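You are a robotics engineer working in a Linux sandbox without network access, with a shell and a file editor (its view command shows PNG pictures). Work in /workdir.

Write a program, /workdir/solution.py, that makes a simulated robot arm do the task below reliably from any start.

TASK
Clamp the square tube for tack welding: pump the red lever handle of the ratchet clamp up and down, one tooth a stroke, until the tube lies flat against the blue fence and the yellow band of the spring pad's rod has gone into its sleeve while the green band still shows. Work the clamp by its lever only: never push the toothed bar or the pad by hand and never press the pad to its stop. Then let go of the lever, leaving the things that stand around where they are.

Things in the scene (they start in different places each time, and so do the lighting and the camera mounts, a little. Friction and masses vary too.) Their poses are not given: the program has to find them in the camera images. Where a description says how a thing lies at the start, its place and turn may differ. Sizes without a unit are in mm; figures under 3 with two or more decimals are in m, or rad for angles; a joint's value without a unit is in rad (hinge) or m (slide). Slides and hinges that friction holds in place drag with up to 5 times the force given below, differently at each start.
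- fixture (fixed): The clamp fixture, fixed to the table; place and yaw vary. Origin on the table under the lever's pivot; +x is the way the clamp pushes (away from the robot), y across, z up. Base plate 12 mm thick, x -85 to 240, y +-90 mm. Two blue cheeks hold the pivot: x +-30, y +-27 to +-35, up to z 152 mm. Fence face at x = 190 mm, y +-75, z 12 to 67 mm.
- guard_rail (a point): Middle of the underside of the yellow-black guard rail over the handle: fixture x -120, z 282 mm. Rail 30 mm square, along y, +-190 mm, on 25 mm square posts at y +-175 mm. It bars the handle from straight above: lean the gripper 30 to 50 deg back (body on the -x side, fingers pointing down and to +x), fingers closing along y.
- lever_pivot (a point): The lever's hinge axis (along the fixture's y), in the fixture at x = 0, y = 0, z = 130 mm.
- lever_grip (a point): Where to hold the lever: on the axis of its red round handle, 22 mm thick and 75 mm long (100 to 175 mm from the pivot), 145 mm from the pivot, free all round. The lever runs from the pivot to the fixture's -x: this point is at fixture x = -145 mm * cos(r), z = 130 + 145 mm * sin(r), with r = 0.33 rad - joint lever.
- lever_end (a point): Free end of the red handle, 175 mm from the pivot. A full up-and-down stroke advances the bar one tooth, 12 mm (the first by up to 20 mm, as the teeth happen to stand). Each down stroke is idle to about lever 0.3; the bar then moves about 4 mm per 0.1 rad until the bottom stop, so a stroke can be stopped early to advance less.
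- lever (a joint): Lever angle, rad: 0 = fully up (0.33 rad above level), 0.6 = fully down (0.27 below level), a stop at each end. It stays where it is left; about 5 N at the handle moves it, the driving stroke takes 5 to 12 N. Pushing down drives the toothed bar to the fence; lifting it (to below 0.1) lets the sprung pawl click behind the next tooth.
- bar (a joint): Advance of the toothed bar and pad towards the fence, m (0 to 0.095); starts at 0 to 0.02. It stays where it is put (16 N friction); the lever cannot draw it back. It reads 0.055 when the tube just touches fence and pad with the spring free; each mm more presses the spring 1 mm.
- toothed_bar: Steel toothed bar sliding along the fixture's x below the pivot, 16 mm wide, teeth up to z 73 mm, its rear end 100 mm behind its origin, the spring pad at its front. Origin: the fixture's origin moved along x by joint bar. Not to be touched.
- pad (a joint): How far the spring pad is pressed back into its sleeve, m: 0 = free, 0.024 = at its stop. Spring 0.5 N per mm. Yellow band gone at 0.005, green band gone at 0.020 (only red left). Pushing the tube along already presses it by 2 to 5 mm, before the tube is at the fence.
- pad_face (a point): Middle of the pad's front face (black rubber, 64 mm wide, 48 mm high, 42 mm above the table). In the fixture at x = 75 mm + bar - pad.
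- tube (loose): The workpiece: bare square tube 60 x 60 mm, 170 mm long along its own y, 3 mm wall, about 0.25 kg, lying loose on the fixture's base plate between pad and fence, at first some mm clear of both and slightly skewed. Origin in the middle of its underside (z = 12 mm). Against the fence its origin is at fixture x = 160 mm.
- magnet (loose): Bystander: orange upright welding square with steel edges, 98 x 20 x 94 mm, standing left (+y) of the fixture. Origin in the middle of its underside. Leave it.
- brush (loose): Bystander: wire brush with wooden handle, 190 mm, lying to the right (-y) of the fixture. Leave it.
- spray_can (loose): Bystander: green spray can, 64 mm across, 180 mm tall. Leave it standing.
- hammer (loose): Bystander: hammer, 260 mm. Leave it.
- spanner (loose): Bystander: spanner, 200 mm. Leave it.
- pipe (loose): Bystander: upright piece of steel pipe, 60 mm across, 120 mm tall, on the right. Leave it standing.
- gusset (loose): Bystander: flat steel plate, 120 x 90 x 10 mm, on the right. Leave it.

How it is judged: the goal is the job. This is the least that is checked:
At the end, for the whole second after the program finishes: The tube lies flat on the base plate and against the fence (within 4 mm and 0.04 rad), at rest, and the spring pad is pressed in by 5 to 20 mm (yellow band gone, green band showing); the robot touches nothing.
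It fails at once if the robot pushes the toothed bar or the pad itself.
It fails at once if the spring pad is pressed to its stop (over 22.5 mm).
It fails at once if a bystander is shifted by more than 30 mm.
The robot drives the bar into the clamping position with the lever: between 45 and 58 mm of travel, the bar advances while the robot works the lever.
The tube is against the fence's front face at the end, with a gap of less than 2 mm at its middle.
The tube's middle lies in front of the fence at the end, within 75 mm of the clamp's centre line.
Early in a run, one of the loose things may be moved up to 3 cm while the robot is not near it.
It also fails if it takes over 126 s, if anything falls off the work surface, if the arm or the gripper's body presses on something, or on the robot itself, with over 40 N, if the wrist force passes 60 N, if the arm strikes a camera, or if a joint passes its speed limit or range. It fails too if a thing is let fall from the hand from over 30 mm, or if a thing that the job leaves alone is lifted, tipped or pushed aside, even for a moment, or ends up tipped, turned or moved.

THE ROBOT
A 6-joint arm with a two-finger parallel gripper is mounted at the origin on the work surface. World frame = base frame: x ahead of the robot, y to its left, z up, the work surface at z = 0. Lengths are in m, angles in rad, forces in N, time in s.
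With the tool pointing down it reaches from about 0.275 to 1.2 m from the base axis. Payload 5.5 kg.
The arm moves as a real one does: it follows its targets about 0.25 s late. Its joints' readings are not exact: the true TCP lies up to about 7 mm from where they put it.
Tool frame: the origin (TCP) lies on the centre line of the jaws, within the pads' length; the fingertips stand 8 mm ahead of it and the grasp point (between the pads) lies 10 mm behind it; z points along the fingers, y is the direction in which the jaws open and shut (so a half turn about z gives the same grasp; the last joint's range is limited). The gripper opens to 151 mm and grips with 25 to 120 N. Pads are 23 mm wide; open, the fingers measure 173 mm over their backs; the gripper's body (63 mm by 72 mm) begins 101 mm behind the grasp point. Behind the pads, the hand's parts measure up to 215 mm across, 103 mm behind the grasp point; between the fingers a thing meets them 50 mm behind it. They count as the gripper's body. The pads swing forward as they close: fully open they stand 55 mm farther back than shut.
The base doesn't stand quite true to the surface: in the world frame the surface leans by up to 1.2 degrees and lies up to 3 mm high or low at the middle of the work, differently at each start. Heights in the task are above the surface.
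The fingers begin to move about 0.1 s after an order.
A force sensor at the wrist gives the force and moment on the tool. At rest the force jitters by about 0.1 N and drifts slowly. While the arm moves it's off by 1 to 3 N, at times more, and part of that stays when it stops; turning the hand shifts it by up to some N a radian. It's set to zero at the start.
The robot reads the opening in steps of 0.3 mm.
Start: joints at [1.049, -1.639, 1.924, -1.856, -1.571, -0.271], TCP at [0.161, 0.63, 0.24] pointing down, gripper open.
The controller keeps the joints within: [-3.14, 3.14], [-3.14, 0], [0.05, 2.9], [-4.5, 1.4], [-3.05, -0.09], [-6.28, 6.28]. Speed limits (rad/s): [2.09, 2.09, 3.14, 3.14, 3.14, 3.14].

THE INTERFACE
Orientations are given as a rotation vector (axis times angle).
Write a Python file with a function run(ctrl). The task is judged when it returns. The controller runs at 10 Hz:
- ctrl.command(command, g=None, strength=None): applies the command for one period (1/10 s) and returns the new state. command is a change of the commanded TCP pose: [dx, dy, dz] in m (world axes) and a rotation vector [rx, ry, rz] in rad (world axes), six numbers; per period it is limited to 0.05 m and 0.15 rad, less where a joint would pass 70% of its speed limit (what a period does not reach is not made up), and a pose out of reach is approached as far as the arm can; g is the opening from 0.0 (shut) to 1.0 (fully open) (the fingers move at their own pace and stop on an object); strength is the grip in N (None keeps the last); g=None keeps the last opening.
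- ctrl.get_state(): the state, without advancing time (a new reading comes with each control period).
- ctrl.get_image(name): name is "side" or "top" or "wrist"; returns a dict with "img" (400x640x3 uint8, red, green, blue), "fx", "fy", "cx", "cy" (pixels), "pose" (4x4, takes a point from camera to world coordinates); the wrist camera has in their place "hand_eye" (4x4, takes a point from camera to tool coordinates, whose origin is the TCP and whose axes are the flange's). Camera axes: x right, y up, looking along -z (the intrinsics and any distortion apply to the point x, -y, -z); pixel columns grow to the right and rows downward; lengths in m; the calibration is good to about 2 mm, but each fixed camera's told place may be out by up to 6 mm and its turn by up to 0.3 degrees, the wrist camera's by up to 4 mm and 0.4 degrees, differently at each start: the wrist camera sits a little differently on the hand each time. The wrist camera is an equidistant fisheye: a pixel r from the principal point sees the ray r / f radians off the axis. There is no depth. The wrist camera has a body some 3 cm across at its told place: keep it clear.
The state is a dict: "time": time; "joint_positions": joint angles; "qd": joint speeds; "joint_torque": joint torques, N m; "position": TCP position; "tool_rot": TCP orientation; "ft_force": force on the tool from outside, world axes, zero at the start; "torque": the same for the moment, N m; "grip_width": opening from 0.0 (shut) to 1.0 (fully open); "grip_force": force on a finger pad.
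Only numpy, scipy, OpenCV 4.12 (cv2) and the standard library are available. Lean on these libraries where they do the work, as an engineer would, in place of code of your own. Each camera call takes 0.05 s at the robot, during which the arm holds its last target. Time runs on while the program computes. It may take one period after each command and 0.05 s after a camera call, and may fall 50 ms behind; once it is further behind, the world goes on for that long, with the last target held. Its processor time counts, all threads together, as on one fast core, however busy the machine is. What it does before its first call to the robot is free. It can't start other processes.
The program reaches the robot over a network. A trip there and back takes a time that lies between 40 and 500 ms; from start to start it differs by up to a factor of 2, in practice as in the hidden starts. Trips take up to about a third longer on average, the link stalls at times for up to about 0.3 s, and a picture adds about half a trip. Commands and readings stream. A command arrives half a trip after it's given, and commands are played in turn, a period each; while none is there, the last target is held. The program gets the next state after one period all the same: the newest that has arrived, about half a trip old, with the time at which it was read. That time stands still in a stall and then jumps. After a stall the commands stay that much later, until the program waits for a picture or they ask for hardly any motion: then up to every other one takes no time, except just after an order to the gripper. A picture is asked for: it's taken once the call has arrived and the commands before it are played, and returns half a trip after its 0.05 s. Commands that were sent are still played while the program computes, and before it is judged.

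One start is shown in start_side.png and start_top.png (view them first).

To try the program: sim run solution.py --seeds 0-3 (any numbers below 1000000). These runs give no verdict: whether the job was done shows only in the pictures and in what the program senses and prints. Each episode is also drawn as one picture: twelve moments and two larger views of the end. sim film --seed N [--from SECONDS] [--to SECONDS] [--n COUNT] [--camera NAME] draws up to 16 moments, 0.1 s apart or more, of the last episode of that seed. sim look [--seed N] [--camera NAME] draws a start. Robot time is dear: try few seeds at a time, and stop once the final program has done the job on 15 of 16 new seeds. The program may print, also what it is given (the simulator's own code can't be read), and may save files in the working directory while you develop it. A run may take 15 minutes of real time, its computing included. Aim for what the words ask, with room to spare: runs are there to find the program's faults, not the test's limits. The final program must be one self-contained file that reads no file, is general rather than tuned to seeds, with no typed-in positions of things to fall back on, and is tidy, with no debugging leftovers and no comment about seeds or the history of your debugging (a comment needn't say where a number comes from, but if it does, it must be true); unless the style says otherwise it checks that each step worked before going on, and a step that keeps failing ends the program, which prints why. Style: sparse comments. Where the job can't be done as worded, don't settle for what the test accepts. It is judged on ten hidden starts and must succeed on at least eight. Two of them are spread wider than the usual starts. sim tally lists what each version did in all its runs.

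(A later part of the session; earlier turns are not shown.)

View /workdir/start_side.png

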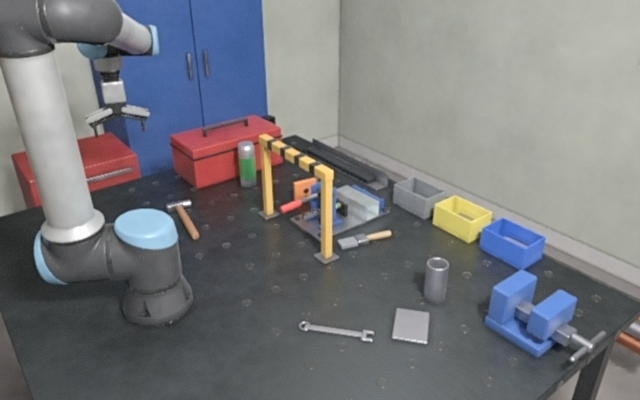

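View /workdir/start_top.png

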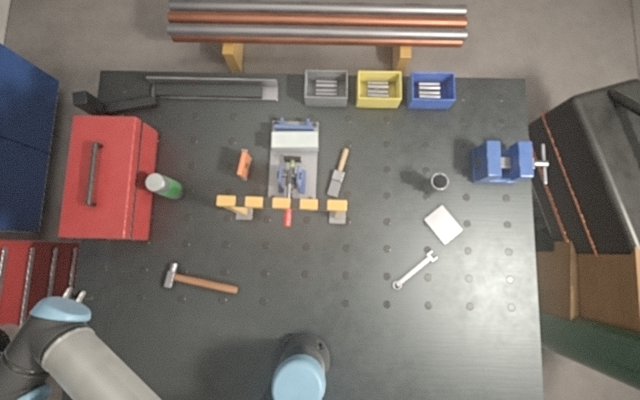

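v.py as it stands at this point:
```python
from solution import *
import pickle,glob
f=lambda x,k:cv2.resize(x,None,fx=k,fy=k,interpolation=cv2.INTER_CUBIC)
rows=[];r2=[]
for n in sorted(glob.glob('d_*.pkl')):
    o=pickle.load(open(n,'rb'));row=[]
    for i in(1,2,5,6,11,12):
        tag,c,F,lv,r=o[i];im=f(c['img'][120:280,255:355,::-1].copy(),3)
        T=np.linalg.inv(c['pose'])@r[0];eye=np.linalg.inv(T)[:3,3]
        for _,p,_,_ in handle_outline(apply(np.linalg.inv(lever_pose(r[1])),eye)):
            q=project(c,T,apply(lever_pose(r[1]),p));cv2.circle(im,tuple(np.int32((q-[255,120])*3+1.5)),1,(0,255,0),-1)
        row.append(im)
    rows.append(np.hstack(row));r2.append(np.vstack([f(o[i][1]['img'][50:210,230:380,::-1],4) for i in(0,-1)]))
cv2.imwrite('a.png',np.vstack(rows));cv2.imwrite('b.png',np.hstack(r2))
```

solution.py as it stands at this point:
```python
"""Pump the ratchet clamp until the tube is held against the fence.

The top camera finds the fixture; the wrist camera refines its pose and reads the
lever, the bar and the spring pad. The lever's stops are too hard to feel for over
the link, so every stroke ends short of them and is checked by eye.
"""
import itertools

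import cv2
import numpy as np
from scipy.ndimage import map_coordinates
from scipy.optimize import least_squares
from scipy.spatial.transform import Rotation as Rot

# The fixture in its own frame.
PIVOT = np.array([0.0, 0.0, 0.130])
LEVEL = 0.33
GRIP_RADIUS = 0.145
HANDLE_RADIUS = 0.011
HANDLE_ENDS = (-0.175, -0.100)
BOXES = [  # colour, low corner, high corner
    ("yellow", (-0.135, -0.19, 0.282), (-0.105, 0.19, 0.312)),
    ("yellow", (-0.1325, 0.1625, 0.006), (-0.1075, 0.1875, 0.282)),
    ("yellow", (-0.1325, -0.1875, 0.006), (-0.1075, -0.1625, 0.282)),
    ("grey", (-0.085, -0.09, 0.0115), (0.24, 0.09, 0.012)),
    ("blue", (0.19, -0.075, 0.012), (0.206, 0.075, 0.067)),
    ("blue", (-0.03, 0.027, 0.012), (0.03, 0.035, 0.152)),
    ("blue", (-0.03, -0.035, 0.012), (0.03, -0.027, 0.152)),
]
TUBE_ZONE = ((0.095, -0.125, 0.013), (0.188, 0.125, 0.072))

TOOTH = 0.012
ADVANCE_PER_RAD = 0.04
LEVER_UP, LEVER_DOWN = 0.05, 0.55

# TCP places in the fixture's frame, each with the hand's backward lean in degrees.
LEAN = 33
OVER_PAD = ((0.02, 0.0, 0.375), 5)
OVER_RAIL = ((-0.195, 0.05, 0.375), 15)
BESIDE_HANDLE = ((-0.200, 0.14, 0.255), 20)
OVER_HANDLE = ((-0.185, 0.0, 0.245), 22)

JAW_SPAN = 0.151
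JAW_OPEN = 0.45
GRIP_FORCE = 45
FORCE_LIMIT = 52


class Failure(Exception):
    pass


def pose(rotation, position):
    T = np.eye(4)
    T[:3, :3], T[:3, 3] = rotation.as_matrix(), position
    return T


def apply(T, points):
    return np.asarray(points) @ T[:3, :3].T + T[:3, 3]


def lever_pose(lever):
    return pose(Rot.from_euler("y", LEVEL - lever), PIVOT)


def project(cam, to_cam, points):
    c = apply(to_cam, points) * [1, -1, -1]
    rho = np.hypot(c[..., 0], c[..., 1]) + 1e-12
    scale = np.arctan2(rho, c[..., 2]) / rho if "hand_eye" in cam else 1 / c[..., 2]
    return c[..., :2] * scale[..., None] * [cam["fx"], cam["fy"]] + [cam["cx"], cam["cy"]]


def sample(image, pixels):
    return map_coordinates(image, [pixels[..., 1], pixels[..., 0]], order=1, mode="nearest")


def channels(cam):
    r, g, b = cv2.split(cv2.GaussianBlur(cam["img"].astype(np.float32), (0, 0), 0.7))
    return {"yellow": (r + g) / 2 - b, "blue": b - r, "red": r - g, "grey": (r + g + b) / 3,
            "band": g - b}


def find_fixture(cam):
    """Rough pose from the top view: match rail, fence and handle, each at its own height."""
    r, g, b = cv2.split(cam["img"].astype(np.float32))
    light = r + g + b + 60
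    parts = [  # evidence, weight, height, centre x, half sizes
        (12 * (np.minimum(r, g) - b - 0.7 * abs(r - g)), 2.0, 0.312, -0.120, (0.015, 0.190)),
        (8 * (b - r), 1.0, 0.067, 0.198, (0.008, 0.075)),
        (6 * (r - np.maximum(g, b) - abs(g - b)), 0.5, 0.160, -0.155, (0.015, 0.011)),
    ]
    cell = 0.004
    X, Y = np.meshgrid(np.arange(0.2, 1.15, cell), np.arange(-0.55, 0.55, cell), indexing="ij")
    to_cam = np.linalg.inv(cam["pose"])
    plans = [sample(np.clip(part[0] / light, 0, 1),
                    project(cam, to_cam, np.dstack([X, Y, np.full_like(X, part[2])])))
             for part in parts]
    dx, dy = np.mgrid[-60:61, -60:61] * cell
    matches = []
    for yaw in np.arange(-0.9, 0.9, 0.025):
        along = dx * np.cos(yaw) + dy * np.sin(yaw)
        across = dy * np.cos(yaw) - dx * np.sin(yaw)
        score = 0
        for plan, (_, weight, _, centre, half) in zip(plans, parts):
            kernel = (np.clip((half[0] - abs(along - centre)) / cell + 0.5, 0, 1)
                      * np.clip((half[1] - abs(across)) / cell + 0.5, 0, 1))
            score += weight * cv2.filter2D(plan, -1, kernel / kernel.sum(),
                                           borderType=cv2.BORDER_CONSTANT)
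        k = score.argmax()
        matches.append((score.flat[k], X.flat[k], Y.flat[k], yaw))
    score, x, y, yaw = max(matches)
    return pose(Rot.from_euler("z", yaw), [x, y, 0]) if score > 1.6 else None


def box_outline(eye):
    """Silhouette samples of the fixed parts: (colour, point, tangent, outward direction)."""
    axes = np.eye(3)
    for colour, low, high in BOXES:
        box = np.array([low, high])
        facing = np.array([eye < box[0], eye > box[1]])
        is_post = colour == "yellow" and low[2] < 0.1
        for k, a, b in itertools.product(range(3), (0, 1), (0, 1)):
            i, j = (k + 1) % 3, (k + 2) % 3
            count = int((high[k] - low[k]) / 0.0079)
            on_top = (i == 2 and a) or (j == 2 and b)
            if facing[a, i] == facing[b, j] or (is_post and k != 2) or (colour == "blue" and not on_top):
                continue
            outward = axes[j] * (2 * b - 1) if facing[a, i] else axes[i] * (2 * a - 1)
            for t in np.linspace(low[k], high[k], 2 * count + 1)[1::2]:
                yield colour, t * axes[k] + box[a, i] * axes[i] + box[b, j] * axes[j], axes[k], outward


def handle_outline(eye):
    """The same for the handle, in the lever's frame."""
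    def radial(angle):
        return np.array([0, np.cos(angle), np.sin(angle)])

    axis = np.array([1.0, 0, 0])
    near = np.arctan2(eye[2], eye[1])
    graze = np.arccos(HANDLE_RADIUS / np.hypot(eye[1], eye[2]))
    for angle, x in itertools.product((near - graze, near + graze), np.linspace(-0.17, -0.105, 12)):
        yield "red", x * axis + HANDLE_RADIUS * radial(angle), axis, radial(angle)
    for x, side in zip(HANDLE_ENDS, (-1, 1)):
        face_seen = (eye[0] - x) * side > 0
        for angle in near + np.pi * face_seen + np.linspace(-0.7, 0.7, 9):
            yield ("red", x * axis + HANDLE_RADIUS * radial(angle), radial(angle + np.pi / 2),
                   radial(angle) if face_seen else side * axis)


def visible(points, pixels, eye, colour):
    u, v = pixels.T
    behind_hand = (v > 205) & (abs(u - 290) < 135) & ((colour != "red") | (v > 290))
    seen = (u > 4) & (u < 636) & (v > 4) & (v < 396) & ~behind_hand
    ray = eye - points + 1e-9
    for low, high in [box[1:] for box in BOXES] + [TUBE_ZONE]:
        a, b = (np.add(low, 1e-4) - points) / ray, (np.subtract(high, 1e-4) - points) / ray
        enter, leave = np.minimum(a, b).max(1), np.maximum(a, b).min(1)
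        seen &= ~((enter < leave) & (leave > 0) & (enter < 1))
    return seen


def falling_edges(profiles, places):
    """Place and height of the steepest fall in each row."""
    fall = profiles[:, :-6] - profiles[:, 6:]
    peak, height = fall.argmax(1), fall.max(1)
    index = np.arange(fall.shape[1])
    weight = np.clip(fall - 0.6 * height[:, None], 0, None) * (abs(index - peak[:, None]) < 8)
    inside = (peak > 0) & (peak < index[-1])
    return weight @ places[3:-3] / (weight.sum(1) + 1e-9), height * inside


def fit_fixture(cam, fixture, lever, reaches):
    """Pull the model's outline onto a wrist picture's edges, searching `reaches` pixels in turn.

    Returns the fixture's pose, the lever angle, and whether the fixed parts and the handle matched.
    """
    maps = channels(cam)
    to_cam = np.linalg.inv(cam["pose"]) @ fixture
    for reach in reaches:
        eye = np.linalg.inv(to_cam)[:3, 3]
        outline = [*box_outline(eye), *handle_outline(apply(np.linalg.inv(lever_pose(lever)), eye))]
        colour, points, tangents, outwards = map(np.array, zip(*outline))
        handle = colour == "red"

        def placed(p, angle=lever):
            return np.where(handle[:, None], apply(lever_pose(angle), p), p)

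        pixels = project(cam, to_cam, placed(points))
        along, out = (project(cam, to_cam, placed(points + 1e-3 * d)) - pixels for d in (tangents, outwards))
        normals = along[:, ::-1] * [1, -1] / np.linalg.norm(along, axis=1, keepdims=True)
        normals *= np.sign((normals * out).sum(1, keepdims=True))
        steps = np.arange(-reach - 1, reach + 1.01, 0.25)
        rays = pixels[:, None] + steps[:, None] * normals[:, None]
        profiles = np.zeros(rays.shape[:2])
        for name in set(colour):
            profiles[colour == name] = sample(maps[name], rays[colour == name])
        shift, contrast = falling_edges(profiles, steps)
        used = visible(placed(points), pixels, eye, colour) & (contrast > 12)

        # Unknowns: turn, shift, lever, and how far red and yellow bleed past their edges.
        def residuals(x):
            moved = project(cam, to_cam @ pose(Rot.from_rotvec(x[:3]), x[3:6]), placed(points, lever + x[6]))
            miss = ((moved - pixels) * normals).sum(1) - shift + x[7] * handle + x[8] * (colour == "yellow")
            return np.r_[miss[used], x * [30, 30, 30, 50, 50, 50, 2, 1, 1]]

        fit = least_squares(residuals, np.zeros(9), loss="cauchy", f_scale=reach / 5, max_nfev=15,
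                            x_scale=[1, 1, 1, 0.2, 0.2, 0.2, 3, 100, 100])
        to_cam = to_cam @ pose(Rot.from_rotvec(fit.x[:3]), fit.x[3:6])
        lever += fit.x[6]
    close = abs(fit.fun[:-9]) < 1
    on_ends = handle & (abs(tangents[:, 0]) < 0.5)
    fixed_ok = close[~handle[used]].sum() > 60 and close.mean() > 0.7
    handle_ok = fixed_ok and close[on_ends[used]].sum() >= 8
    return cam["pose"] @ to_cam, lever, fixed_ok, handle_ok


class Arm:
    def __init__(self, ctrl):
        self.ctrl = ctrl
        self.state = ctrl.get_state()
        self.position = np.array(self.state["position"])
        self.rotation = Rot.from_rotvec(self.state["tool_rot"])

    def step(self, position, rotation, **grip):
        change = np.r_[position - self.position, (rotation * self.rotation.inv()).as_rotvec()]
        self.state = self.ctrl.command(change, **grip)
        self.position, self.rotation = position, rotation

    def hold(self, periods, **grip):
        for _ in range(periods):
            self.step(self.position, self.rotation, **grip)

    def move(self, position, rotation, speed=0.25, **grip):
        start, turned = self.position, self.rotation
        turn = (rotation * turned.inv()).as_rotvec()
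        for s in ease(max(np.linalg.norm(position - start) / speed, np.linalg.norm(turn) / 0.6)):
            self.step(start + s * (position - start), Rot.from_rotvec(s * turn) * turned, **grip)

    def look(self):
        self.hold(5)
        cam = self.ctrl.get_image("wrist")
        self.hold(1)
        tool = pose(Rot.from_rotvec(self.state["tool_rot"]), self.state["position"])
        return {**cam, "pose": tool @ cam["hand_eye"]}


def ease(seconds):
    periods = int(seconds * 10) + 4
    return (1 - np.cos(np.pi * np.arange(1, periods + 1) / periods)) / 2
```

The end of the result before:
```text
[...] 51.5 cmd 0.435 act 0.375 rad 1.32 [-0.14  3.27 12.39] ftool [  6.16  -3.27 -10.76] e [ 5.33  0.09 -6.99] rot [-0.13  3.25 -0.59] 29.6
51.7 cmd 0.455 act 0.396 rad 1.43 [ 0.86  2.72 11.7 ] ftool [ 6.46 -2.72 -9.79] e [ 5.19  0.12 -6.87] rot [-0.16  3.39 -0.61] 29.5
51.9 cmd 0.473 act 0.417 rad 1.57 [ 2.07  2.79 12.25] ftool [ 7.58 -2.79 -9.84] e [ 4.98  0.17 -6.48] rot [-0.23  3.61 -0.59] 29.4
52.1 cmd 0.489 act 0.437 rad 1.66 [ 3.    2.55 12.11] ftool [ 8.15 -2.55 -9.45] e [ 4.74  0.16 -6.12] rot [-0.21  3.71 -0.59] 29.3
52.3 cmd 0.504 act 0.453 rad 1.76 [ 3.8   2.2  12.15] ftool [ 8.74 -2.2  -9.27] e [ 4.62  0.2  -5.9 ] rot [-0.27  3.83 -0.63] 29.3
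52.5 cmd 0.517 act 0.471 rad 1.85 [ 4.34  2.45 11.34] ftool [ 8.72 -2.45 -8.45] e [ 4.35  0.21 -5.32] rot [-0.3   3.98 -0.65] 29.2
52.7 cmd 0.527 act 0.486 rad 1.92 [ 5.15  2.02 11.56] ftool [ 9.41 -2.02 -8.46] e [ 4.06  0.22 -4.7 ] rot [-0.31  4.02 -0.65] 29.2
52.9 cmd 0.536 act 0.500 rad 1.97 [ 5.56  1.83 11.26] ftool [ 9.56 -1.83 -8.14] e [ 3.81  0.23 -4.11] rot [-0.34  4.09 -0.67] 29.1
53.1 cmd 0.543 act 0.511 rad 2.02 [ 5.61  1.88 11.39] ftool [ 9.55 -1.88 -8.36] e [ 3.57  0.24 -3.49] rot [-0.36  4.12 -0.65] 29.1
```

```bash
cd /workdir; cat > v.py <<'E'
from solution import *
import pickle,glob
f=lambda x,k:cv2.resize(x,None,fx=k,fy=k,interpolation=cv2.INTER_CUBIC)
rows=[]
for n in sorted(glob.glob('d_*.pkl')):
    o=pickle.load(open(n,'rb'));row=[]
    for i in(1,2,-3,-2):
        tag,c,F,lv,r=o[i]
        T=np.linalg.inv(c['pose'])@r[0];eye=np.linalg.inv(T)[:3,3]
        m=np.int32(project(c,T,apply(lever_pose(r[1]),[-.11,0,0])))-[32,60]
        im=f(c['img'][m[1]:m[1]+120,m[0]:m[0]+64,::-1].copy(),7)
        for _,p,_,_ in handle_outline(apply(np.linalg.inv(lever_pose(r[1])),eye)):
            q=project(c,T,apply(lever_pose(r[1]),p));cv2.circle(im,tuple(np.int32((q-m)*7+3.5)),1,(0,255,0),-1)
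        row.append(im)
        if tag=='pre':print(c['img'][m[1]+75,m[0]+20:m[0]+48].T)
    rows.append(np.hstack(row))
cv2.imwrite('a.png',np.vstack(rows))
np.set_printoptions(linewidth=250)
for n in sorted(glob.glob('d_*.pkl')+glob.glob('old/d_*')):
    o=pickle.load(open(n,'rb'))
    for i in(0,-1):
        tag,c,F,lv,r=o[i];T=np.linalg.inv(c['pose'])@r[0]
        x=np.arange(.02,.135,.0005);P=np.stack(np.broadcast_arrays(x[:,None],np.linspace(-.004,.004,5),.05),-1)
        im=cv2.GaussianBlur(c['img'].astype(np.float32),(0,0),.5);uv=project(c,T,P);R,G,B=[sample(im[...,k],uv).mean(1) for k in range(3)]
        k=(G-R).argmax();s=slice(k-40,k+32,2);print(n,i,'x0 %.1f'%(x[k-40]*1e3) if k>40 else k);
        if k>40:print(np.int32([(G-R)[s],(G-B)[s],G[s]]))
E
python3 v.py
```

View /workdir/a.png

```text
[[ 67  78  86  82  94 132 162 180 194 195 205 210 217 222 221 222 217 213
  210 205 193 173 153 126  92  74  69  62]
 [ 65  74  78  64  61  79  88  88  89  83  90  95 103 109 109 112 107 104
  102 100  93  83  77  69  54  52  58  57]
 [ 67  75  78  65  61  79  88  88  88  82  89  94 102 108 109 111 106 103
  101  99  93  82  77  69  54  53  59  58]]
[[ 63  66  67  84 109 143 169 182 183 196 252 230 255 255 210 198 196 193
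  177 162 145 104  87  65  62  57  52  53]
 [ 61  60  54  58  65  78  88  90  90 107 171 154 194 178 125 107 101  98
   87  83  82  60  59  50  55  54  50  51]
 [ 62  62  56  59  66  79  88  90  89 106 169 152 193 177 124 105  99  96
   85  79  78  56  56  48  54  54  51  52]]
[[140 140 150 149 141 136 160 182 209 227 229 238 249 255 255 255 254 245
  237 228 196 161 145 135 133 128 130 133]
 [137 133 134 121  97  74  81  89 105 116 114 122 133 143 146 145 138 131
  133 142 133 121 123 125 128 125 128 131]
 [138 134 134 121  97  73  80  88 104 115 113 121 133 142 145 145 137 130
  132 141 133 121 124 126 129 126 129 132]]
[[139 145 150 150 152 163 178 208 225 224 229 244 255 255 255 255 246 234
  228 211 168 144 137 129 131 132 133 131]
 [134 134 128 112  95  89  87 105 114 110 115 133 156 164 160 154 138 131
  140 144 125 120 125 124 128 130 131 130]
 [135 135 129 113  95  88  86 104 113 109 115 132 156 164 159 153 138 131
  139 144 125 120 125 125 129 131 132 131]]
d_130000600.pkl 0 x0 45.5
[[ -3  -4  -5  -6  -7  -9  -9 -10  -9  -7  -2   1   8  16  23  30  36  41  45  46  47  46  44  39  31  22  10  -2 -14 -25 -33 -36 -37 -34 -30 -24]
 [  3   4   5   8  11  16  21  27  33  38  41  45  46  47  47  46  46  45  44  44  44  43  42  41  39  36  33  29  24  19  14  11   7   5   3   2]
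 [107 104 104 119 137 144 155 175 193 209 213 213 201 190 187 187 189 190 192 192 193 193 193 192 189 185 174 163 155 146 137 124 108  92  76  74]]
d_130000600.pkl -1 x0 114.5
[[-36 -39 -38 -36 -31 -26 -20 -14 -10  -7  -4  -3  -2  -2  -1  -1   0   0   0   0   0]
 [  9   7   6   4   3   2   1   1   1   1   0   0   0   0   0   0   0   0   0   0   0]
 [126 118 106  93  82  71  71  71  73  74  74  71  67  62  61  76 108 161 192 215 220]]
d_22000640.pkl 0 x0 39.0
[[-14 -12 -11 -10  -9  -9  -9  -9  -8  -7  -4   0   4   9  14  19  23  26  28  29  29  27  25  21  15   9   1  -6 -13 -19 -22 -24 -23 -20 -17 -14]
 [ 11   9   7   7   8  10  13  17  21  25  27  29  30  30  29  29  28  27  27  26  26  25  24  23  21  19  17  14  11   8   5   3   1   0  -1  -1]
 [122 126 138 151 164 166 167 162 162 166 168 168 161 153 146 142 141 142 143 144 145 146 145 144 142 139 135 131 125 117 107  95  80  73  71  72]]
d_22000640.pkl -1 x0 84.5
[[ -5  -5  -5  -5  -5  -5  -4  -4  -3  -1   0   2   6  10  14  18  22  24  27  28  29  29  27  24  18  12   4  -3 -12 -19 -25 -28 -29 -26 -23 -19]
 [ -8  -8  -7  -7  -7  -7  -6  -6  -5  -4  -2   0   3   6  10  14  17  20  22  24  25  26  26  25  23  22  19  16  13  10   7   4   2   0   0  -1]
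 [156 148 138 128 119 112 109 108 116 128 150 168 165 160 151 146 144 144 146 148 150 150 150 149 148 146 142 138 136 131 124 112  99  88  79  80]]
old/d_146000596.pkl 0 x0 36.0
[[-12 -11 -11 -12 -12 -13 -13 -13 -12 -10  -5   0   7  14  23  30  38  43  47  49  50  49  46  42  34  24  12   0 -11 -21 -29 -32 -33 -29 -25 -19]
 [ -2   0   0   4   8  13  18  25  31  37  41  45  47  48  48  48  48  48  47  47  46  46  44  43  40  37  33  28  23  19  14  10   6   4   2   1]
 [118 127 140 167 189 192 195 199 203 209 211 211 206 200 191 187 187 188 190 190 190 191 190 189 188 186 182 175 157 144 133 119 102  85  73  72]]
old/d_146000596.pkl -1 x0 77.0
[[ -6  -6  -7  -8  -9 -10 -11 -12 -11  -9  -5   0   6  14  22  30  37  42  46  49  50  49  47  42  36  27  17   6  -4 -15 -22 -27 -28 -27 -23 -19]
 [ -1   0   0   3   6  11  16  22  28  34  39  43  45  47  48  48  48  48  48  47  47  46  46  44  42  39  36  32  27  22  17  13   9   6   4   3]
 [137 139 145 160 177 187 195 191 194 206 213 217 209 199 193 188 190 192 193 194 194 193 193 192 190 187 180 170 158 146 132 118 103  89  76  72]]
old/d_162000636.pkl 0 x0 29.0
[[-16 -15 -15 -14 -13 -12 -11  -9  -7  -5  -3   0   2   5   9  12  15  18  20  21  22  21  20  18  14   9   3  -2  -9 -15 -19 -21 -21 -20 -17 -14]
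 [ 12  13  14  15  16  17  19  21  23  25  27  28  28  28  27  26  25  23  22  22  21  21  20  19  18  17  15  13  11   9   6   4   3   1   0   0]
 [104 105 106 106 106 105 107 119 132 146 153 155 150 143 136 130 128 127 127 127 127 126 126 125 124 123 120 116 114 112 109 107 102  96  90  87]]
old/d_162000636.pkl -1 x0 76.5
[[  0   0   0   0   0  -1  -1  -1  -1   0   1   4   8  12  17  22  27  31  35  37  38  37  36  32  27  20  12   2  -8 -18 -25 -30 -31 -30 -27 -23]
 [ -2  -2  -1   0   2   5   9  14  19  25  30  34  36  39  39  39  38  38  37  36  36  35  35  34  32  30  27  24  20  16  13   9   6   4   2   1]
 [136 131 129 132 138 154 171 176 183 192 201 211 209 203 189 177 174 172 173 174 175 176 176 176 175 173 169 165 157 148 144 139 131 121 108 101]]
old/d_78000632.pkl 0 x0 39.5
[[ -3  -4  -5  -6  -7  -8  -9  -9  -9  -7  -4   0   4  10  16  21  25  29  31  32  33  31  28  23  17   9   1  -7 -15 -21 -24 -25 -23 -20 -16 -12]
 [  2   3   5   9  13  18  23  28  33  37  40  41  41  40  39  37  36  34  33  32  32  31  30  29  27  25  22  19  15  12   9   6   4   2   1   1]
 [111 116 133 147 159 168 176 186 197 207 211 207 196 182 179 177 179 181 182 183 184 183 183 181 178 171 163 154 146 139 130 116  91  74  66  65]]
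old/d_78000632.pkl -1 x0 85.5
[[  0   0   0   0   0   0   0   0   2   3   6  10  14  18  23  27  31  34  36  37  37  35  32  28  21  13   4  -5 -14 -21 -26 -28 -28 -25 -21 -17]
 [ -1  -1  -1  -1   0   0   1   3   6   9  13  17  20  24  27  29  31  33  33  34  34  34  33  32  30  28  25  22  18  14  11   8   5   3   2   1]
 [157 153 145 139 134 134 136 147 158 167 170 169 166 163 164 166 170 172 174 174 174 174 174 173 171 168 159 148 142 136 126 112  95  80  66  63]]
```

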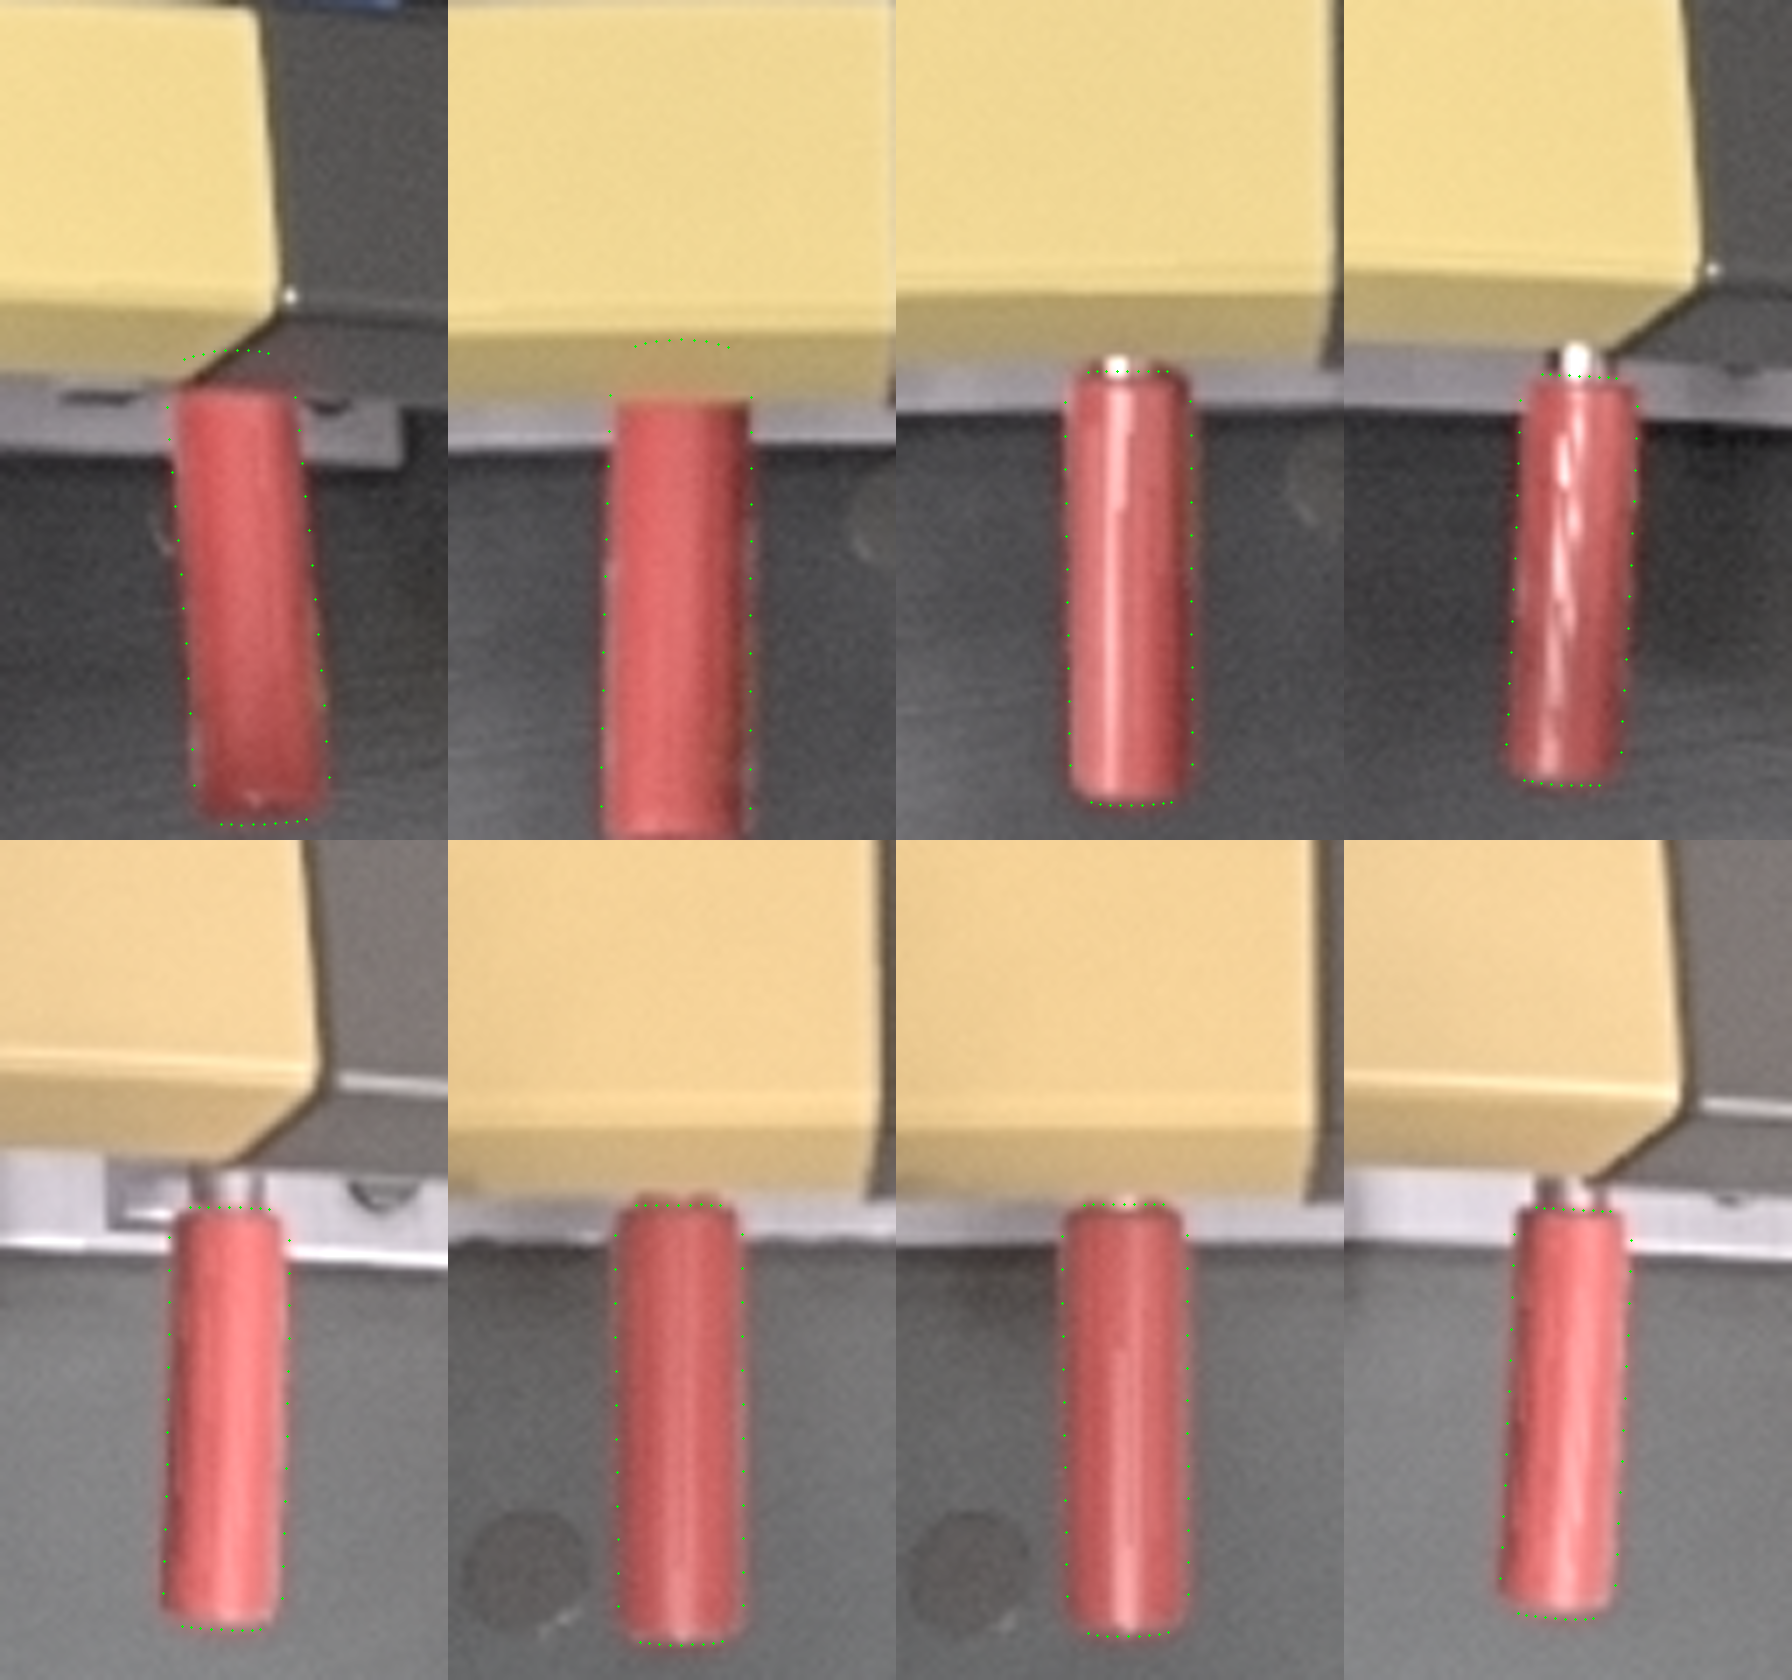

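```bash
cd /workdir; python3 - <<'E'
s=open('solution.py').read()
s=s.replace('''            outward = axes[j] * (2 * b - 1) if facing[a, i] else axes[i] * (2 * a - 1)
            for t in np.linspace(low[k], high[k], 2 * count + 1)[1::2]:
                yield colour, t * axes[k] + box[a, i] * axes[i] + box[b, j] * axes[j], axes[k], outward
''','''            corner = box[a, i] * axes[i] + box[b, j] * axes[j]
            diagonal = axes[i] * (2 * a - 1) + axes[j] * (2 * b - 1)
            offset, outward = round_off(eye - corner, axes[k], diagonal, ROUNDING[colour])
            for t in np.linspace(low[k], high[k], 2 * count + 1)[1::2]:
                yield colour, corner + offset + t * axes[k], axes[k], outward
''')
s=s.replace('''        for angle in near + np.pi * face_seen + np.linspace(-0.7, 0.7, 9):
            yield ("red", x * axis + HANDLE_RADIUS * radial(angle), radial(angle + np.pi / 2),
                   radial(angle) if face_seen else side * axis)
''','''        for angle in near + np.pi * face_seen + np.linspace(-0.7, 0.7, 9):
            rim, tangent = x * axis + HANDLE_RADIUS * radial(angle), radial(angle + np.pi / 2)
            offset, outward = round_off(eye - rim, tangent, radial(angle) + side * axis, ROUNDING["red"])
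            yield "red", rim + offset, tangent, outward
''')
s=s.replace('''def box_outline(''','''def round_off(sight, tangent, diagonal, radius):
    """Shift from a sharp edge to the silhouette of the rounded one, and the outward direction."""
    outward = np.cross(sight, tangent)
    outward *= np.sign(outward @ diagonal) / np.linalg.norm(outward)
    return radius * (outward - diagonal), outward


def box_outline(''')
s=s.replace("TUBE_ZONE =",'ROUNDING = {"yellow": 0.002, "red": 0.003, "blue": 0.001, "grey": 0.001}\nTUBE_ZONE =')
open('solution.py','w').write(s)
E
cat > cal.py <<'E'
import solution as S
from solution import *
import pickle,glob
D=[pickle.load(open(n,'rb')) for n in sorted(glob.glob('d_*.pkl')+glob.glob('old/d_*'))]
ls=S.least_squares;last=[]
def spy(*a,**k):
    r=ls(*a,**k);last[:]=[r];return r
S.least_squares=spy
def ev(show=False):
    c_=[];sp=[];bias=[]
    for o in D:
        P=[];Lv=[]
        for tag,c,F,lv,r in o:
            q=fit_fixture(c,r[0],r[1],(4,2.5,2.5));e=last[0].fun[:-9];c_.append(np.mean(np.log1p((e/.5)**2)));P.append(apply(q[0],[-.14,0,.13]));Lv.append('%s %.3f'%(tag[:3],q[1]));bias.append(last[0].x[7:])
        P=np.array(P);k=[i for i,x in enumerate(o) if x[0] in('pre','over','pad','rel')];sp.append(P[k].std(0))
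        if show:print(' '.join(Lv))
    return np.mean(c_).round(4),np.mean(sp,0).round(5)*1e3,np.mean(bias,0).round(2)
if __name__=='__main__':
  for k in('yellow','red','grey','blue'):
    v0=ROUNDING[k]
    for v in(0,.001,.002,.003,.004,.005):
        ROUNDING[k]=v;print(k,v,*ev())
    ROUNDING[k]=v0
  ev(True)
E
python3 cal.py
```

```text
yellow 0 0.2069 [1.84 0.73 1.48] [-0.74 -0.84]
yellow 0.001 0.1396 [2.6  0.87 4.68] [-0.84 -0.12]
yellow 0.002 0.1195 [2.61 0.86 5.36] [-0.87 -0.13]
yellow 0.003 0.1249 [2.6  0.86 5.31] [-0.84 -0.06]
yellow 0.004 0.1245 [2.65 0.9  6.29] [-0.86 -0.  ]
yellow 0.005 0.1204 [2.65 0.9  6.44] [-0.84  0.03]
red 0 0.1518 [3.49 0.88 7.11] [-0.66  0.05]
red 0.001 0.1415 [2.84 0.84 6.37] [-0.73 -0.01]
red 0.002 0.1262 [3.65 1.06 5.89] [-0.8  -0.06]
red 0.003 0.1195 [2.61 0.86 5.36] [-0.87 -0.13]
red 0.004 0.1156 [4.31 1.14 5.13] [-0.92 -0.19]
red 0.005 0.1193 [4.84 1.25 5.21] [-0.94 -0.25]
grey 0 0.1553 [1.28 0.78 1.6 ] [-0.75  0.16]
grey 0.001 0.1195 [2.61 0.86 5.36] [-0.87 -0.13]
grey 0.002 0.1218 [2.77 0.88 5.82] [-0.86 -0.05]
grey 0.003 0.1209 [2.79 0.9  5.87] [-0.88  0.06]
grey 0.004 0.1246 [2.81 0.91 6.04] [-0.89  0.11]
grey 0.005 0.1306 [2.82 0.93 6.16] [-0.86  0.11]
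blue 0 0.1298 [1.28 0.84 4.75] [-0.93 -0.06]
blue 0.001 0.1195 [2.61 0.86 5.36] [-0.87 -0.13]
blue 0.002 0.1158 [4.57 1.28 4.07] [-0.87 -0.22]
blue 0.003 0.1149 [3.34 1.09 3.7 ] [-0.87 -0.22]
blue 0.004 0.1157 [3.36 1.1  3.56] [-0.87 -0.21]
blue 0.005 0.1157 [3.38 1.09 3.89] [-0.86 -0.21]
pad 0.108 pre 0.149 ove 0.195 gri 0.186 end 0.093 end 0.535 end 0.100 end 0.537 end 0.099 end 0.547 end 0.102 end 0.556 end 0.106 end 0.563 rel 0.565 ove 0.560 pre 0.579 pad 0.638
pad 0.469 pre 0.495 ove 0.488 gri 0.494 end 0.121 end 0.537 end 0.130 end 0.543 end 0.137 end 0.541 end 0.135 end 0.534 end 0.137 end 0.535 rel 0.540 ove 0.554 pre 0.591 pad 0.602
pad -0.030 pre 0.069 gri 0.035 end 0.043 end 0.508 end 0.141 end 0.512 end 0.108 end 0.490 end 0.111 end 0.500 rel 0.511 pre 0.482 pad 0.602
pad 0.584 pre 0.428 gri 0.473 end 0.109 end 0.527 end 0.108 end 0.533 end 0.110 end 0.536 end 0.115 end 0.537 rel 0.524 pre 0.387 pad 0.621
pad 0.254 pre 0.203 gri 0.245 end 0.073 end 0.495 end 0.076 end 0.498 end 0.079 end 0.491 end 0.079 end 0.508 rel 0.489 pre 0.463 pad 0.486
```

```bash
cd /workdir; sed -i 's/used = visible(placed(points), pixels/used = visible(placed(points + 0.002 * outwards), pixels/' solution.py; python3 cal.py
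```

```text
yellow 0 0.2224 [0.63 0.64 0.99] [-0.77 -0.68]
yellow 0.001 0.2243 [0.65 0.64 0.97] [-0.73 -0.47]
yellow 0.002 0.2365 [0.67 0.66 0.99] [-0.76 -0.28]
yellow 0.003 0.2296 [0.68 0.69 1.08] [-0.8   0.05]
yellow 0.004 0.2189 [0.7  0.71 1.15] [-0.82  0.4 ]
yellow 0.005 0.2306 [0.74 0.72 1.26] [-0.84  0.75]
red 0 0.2385 [0.68 0.59 1.03] [-0.8  -0.26]
red 0.001 0.232 [0.68 0.6  0.99] [-0.81 -0.27]
red 0.002 0.2324 [0.67 0.64 0.99] [-0.8  -0.28]
red 0.003 0.2365 [0.67 0.66 0.99] [-0.76 -0.28]
red 0.004 0.2434 [0.67 0.69 0.99] [-0.69 -0.27]
red 0.005 0.2459 [0.66 0.72 0.97] [-0.65 -0.27]
grey 0 0.2581 [0.69 0.68 1.17] [-0.74 -0.29]
grey 0.001 0.2365 [0.67 0.66 0.99] [-0.76 -0.28]
grey 0.002 0.2401 [0.65 0.66 0.96] [-0.79 -0.28]
grey 0.003 0.2694 [0.65 0.65 0.93] [-0.81 -0.27]
grey 0.004 0.299 [0.71 0.65 1.03] [-0.82 -0.26]
grey 0.005 0.339 [0.76 0.64 1.17] [-0.83 -0.26]
blue 0 0.2412 [0.68 0.68 1.03] [-0.76 -0.27]
blue 0.001 0.2365 [0.67 0.66 0.99] [-0.76 -0.28]
blue 0.002 0.2358 [0.66 0.65 0.97] [-0.76 -0.29]
blue 0.003 0.2393 [0.65 0.64 0.96] [-0.76 -0.31]
blue 0.004 0.2452 [0.65 0.64 0.97] [-0.77 -0.31]
blue 0.005 0.2507 [0.65 0.64 0.96] [-0.77 -0.33]
pad -0.259 pre 0.186 ove 0.182 gri 0.184 end 0.094 end 0.542 end 0.101 end 0.545 end 0.095 end 0.552 end 0.097 end 0.563 end 0.099 end 0.569 rel 0.566 ove 0.556 pre 0.566 pad 0.564
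pad 0.497 pre 0.489 ove 0.503 gri 0.477 end 0.121 end 0.550 end 0.122 end 0.555 end 0.122 end 0.554 end 0.127 end 0.558 end 0.128 end 0.559 rel 0.562 ove 0.573 pre 0.564 pad 0.563
pad -0.057 pre 0.055 gri -0.009 end -0.003 end 0.531 end 0.107 end 0.522 end 0.040 end 0.523 end 0.068 end 0.529 rel 0.520 pre 0.530 pad 0.535
pad 0.497 pre 0.485 gri 0.472 end 0.099 end 0.512 end 0.102 end 0.516 end 0.099 end 0.519 end 0.105 end 0.512 rel 0.514 pre 0.534 pad 0.541
pad 0.126 pre 0.223 gri 0.240 end 0.077 end 0.497 end 0.082 end 0.501 end 0.084 end 0.503 end 0.087 end 0.510 rel 0.501 pre 0.535 pad 0.409
```

```bash
cd /workdir; cat > cal2.py <<'E'
from cal import *
ROUNDING.update(yellow=.002,red=.002,blue=.0015,grey=.001)
for gam in(1,1.5,2.2,'norm'):
  for gg in (1,2.2):
    def ch(cam):
        I=cam['img'].astype(np.float32)
        gr=cv2.GaussianBlur(128*(I/128)**gg,(0,0),.7).mean(2)
        if gam=='norm':I=I/(I.mean(2,keepdims=True)+20)*150
        else:I=128*(I/128)**gam
        r,g,b=cv2.split(cv2.GaussianBlur(I,(0,0),.7))
        return {"yellow": (r + g) / 2 - b, "blue": b - r, "red": r - g, "grey": gr}
    S.channels=ch;print(gam,gg,*ev(gg==1))
E
python3 cal2.py
```

```text
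pad -0.253 pre 0.186 ove 0.178 gri 0.188 end 0.093 end 0.550 end 0.095 end 0.555 end 0.097 end 0.562 end 0.099 end 0.571 end 0.101 end 0.577 rel 0.575 ove 0.563 pre 0.569 pad 0.568
pad 0.502 pre 0.492 ove 0.510 gri 0.486 end 0.123 end 0.561 end 0.124 end 0.564 end 0.125 end 0.563 end 0.129 end 0.568 end 0.130 end 0.568 rel 0.572 ove 0.582 pre 0.567 pad 0.568
pad -0.058 pre 0.055 gri -0.012 end -0.005 end 0.544 end 0.104 end 0.538 end 0.092 end 0.532 end 0.054 end 0.535 rel 0.530 pre 0.538 pad 0.540
pad 0.502 pre 0.494 gri 0.479 end 0.100 end 0.518 end 0.102 end 0.526 end 0.100 end 0.530 end 0.106 end 0.533 rel 0.521 pre 0.541 pad 0.546
pad 0.121 pre 0.231 gri 0.246 end 0.070 end 0.506 end 0.074 end 0.510 end 0.080 end 0.512 end 0.084 end 0.518 rel 0.509 pre 0.539 pad 0.404
1 1 0.2295 [0.66 0.62 0.98] [-0.8  -0.29]
1 2.2 0.2574 [0.68 0.65 1.39] [-0.78 -0.29]
pad -0.242 pre 0.187 ove 0.186 gri 0.197 end 0.092 end 0.562 end 0.099 end 0.569 end 0.102 end 0.577 end 0.104 end 0.584 end 0.106 end 0.588 rel 0.586 ove 0.528 pre 0.565 pad 0.561
pad 0.506 pre 0.473 ove 0.502 gri 0.521 end 0.125 end 0.575 end 0.124 end 0.577 end 0.126 end 0.574 end 0.129 end 0.582 end 0.131 end 0.586 rel 0.580 ove 0.583 pre 0.542 pad 0.571
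pad -0.058 pre 0.060 gri -0.018 end 0.000 end 0.571 end 0.076 end 0.539 end 0.084 end 0.542 end 0.001 end 0.547 rel 0.572 pre 0.481 pad 0.536
pad 0.497 pre 0.485 gri 0.501 end 0.099 end 0.567 end 0.101 end 0.559 end 0.102 end 0.567 end 0.104 end 0.565 rel 0.484 pre 0.520 pad 0.539
pad 0.085 pre 0.245 gri 0.246 end 0.039 end 0.528 end 0.068 end 0.528 end 0.066 end 0.531 end 0.069 end 0.539 rel 0.531 pre 0.527 pad 0.386
1.5 1 0.3035 [0.72 0.62 0.85] [-0.65 -0.18]
1.5 2.2 0.3261 [0.73 0.64 1.21] [-0.63 -0.19]
pad -0.250 pre 0.185 ove 0.164 gri 0.205 end 0.080 end 0.507 end 0.103 end 0.573 end 0.107 end 0.532 end 0.109 end 0.526 end 0.112 end 0.511 rel 0.603 ove 0.513 pre 0.564 pad 0.564
pad 0.497 pre 0.462 ove 0.477 gri 0.544 end 0.132 end 0.577 end 0.131 end 0.590 end 0.133 end 0.578 end 0.135 end 0.572 end 0.138 end 0.592 rel 0.587 ove 0.574 pre 0.527 pad 0.550
pad -0.064 pre 0.067 gri -0.027 end -0.047 end 0.607 end 0.071 end 0.624 end -0.020 end 0.614 end -0.017 end 0.611 rel 0.601 pre 0.450 pad 0.539
pad 0.501 pre 0.483 gri 0.524 end 0.107 end 0.540 end 0.109 end 0.559 end 0.109 end 0.561 end 0.111 end 0.593 rel 0.593 pre 0.541 pad 0.539
pad -0.385 pre 0.200 gri 0.236 end 0.043 end 0.569 end 0.040 end 0.587 end 0.017 end 0.532 end 0.021 end 0.590 rel 0.569 pre 0.438 pad 0.376
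2.2 1 0.4303 [0.85 0.67 1.12] [-0.57 -0.14]
2.2 2.2 0.4467 [0.84 0.67 1.36] [-0.54 -0.1 ]
pad -0.271 pre 0.191 ove 0.145 gri 0.180 end 0.067 end 0.535 end 0.071 end 0.528 end 0.075 end 0.539 end 0.076 end 0.542 end 0.080 end 0.548 rel 0.564 ove 0.588 pre 0.613 pad 0.566
pad 0.492 pre 0.518 ove 0.469 gri 0.458 end 0.135 end 0.518 end 0.136 end 0.519 end 0.140 end 0.518 end 0.142 end 0.519 end 0.142 end 0.523 rel 0.527 ove 0.556 pre 0.585 pad 0.562
pad -0.102 pre 0.058 gri 0.032 end 0.014 end 0.514 end 0.052 end 0.510 end 0.053 end 0.510 end 0.065 end 0.519 rel 0.517 pre 0.585 pad 0.522
pad 0.509 pre 0.487 gri 0.476 end 0.086 end 0.509 end 0.087 end 0.518 end 0.088 end 0.527 end 0.090 end 0.526 rel 0.516 pre 0.524 pad 0.553
pad 0.191 pre 0.234 gri 0.238 end 0.075 end 0.496 end 0.079 end 0.498 end 0.083 end 0.499 end 0.085 end 0.500 rel 0.497 pre 0.573 pad 0.421
norm 1 0.5891 [0.98 0.8  2.2 ] [-0.88  0.31]
norm 2.2 0.5966 [0.98 0.83 2.9 ] [-0.85  0.27]
```

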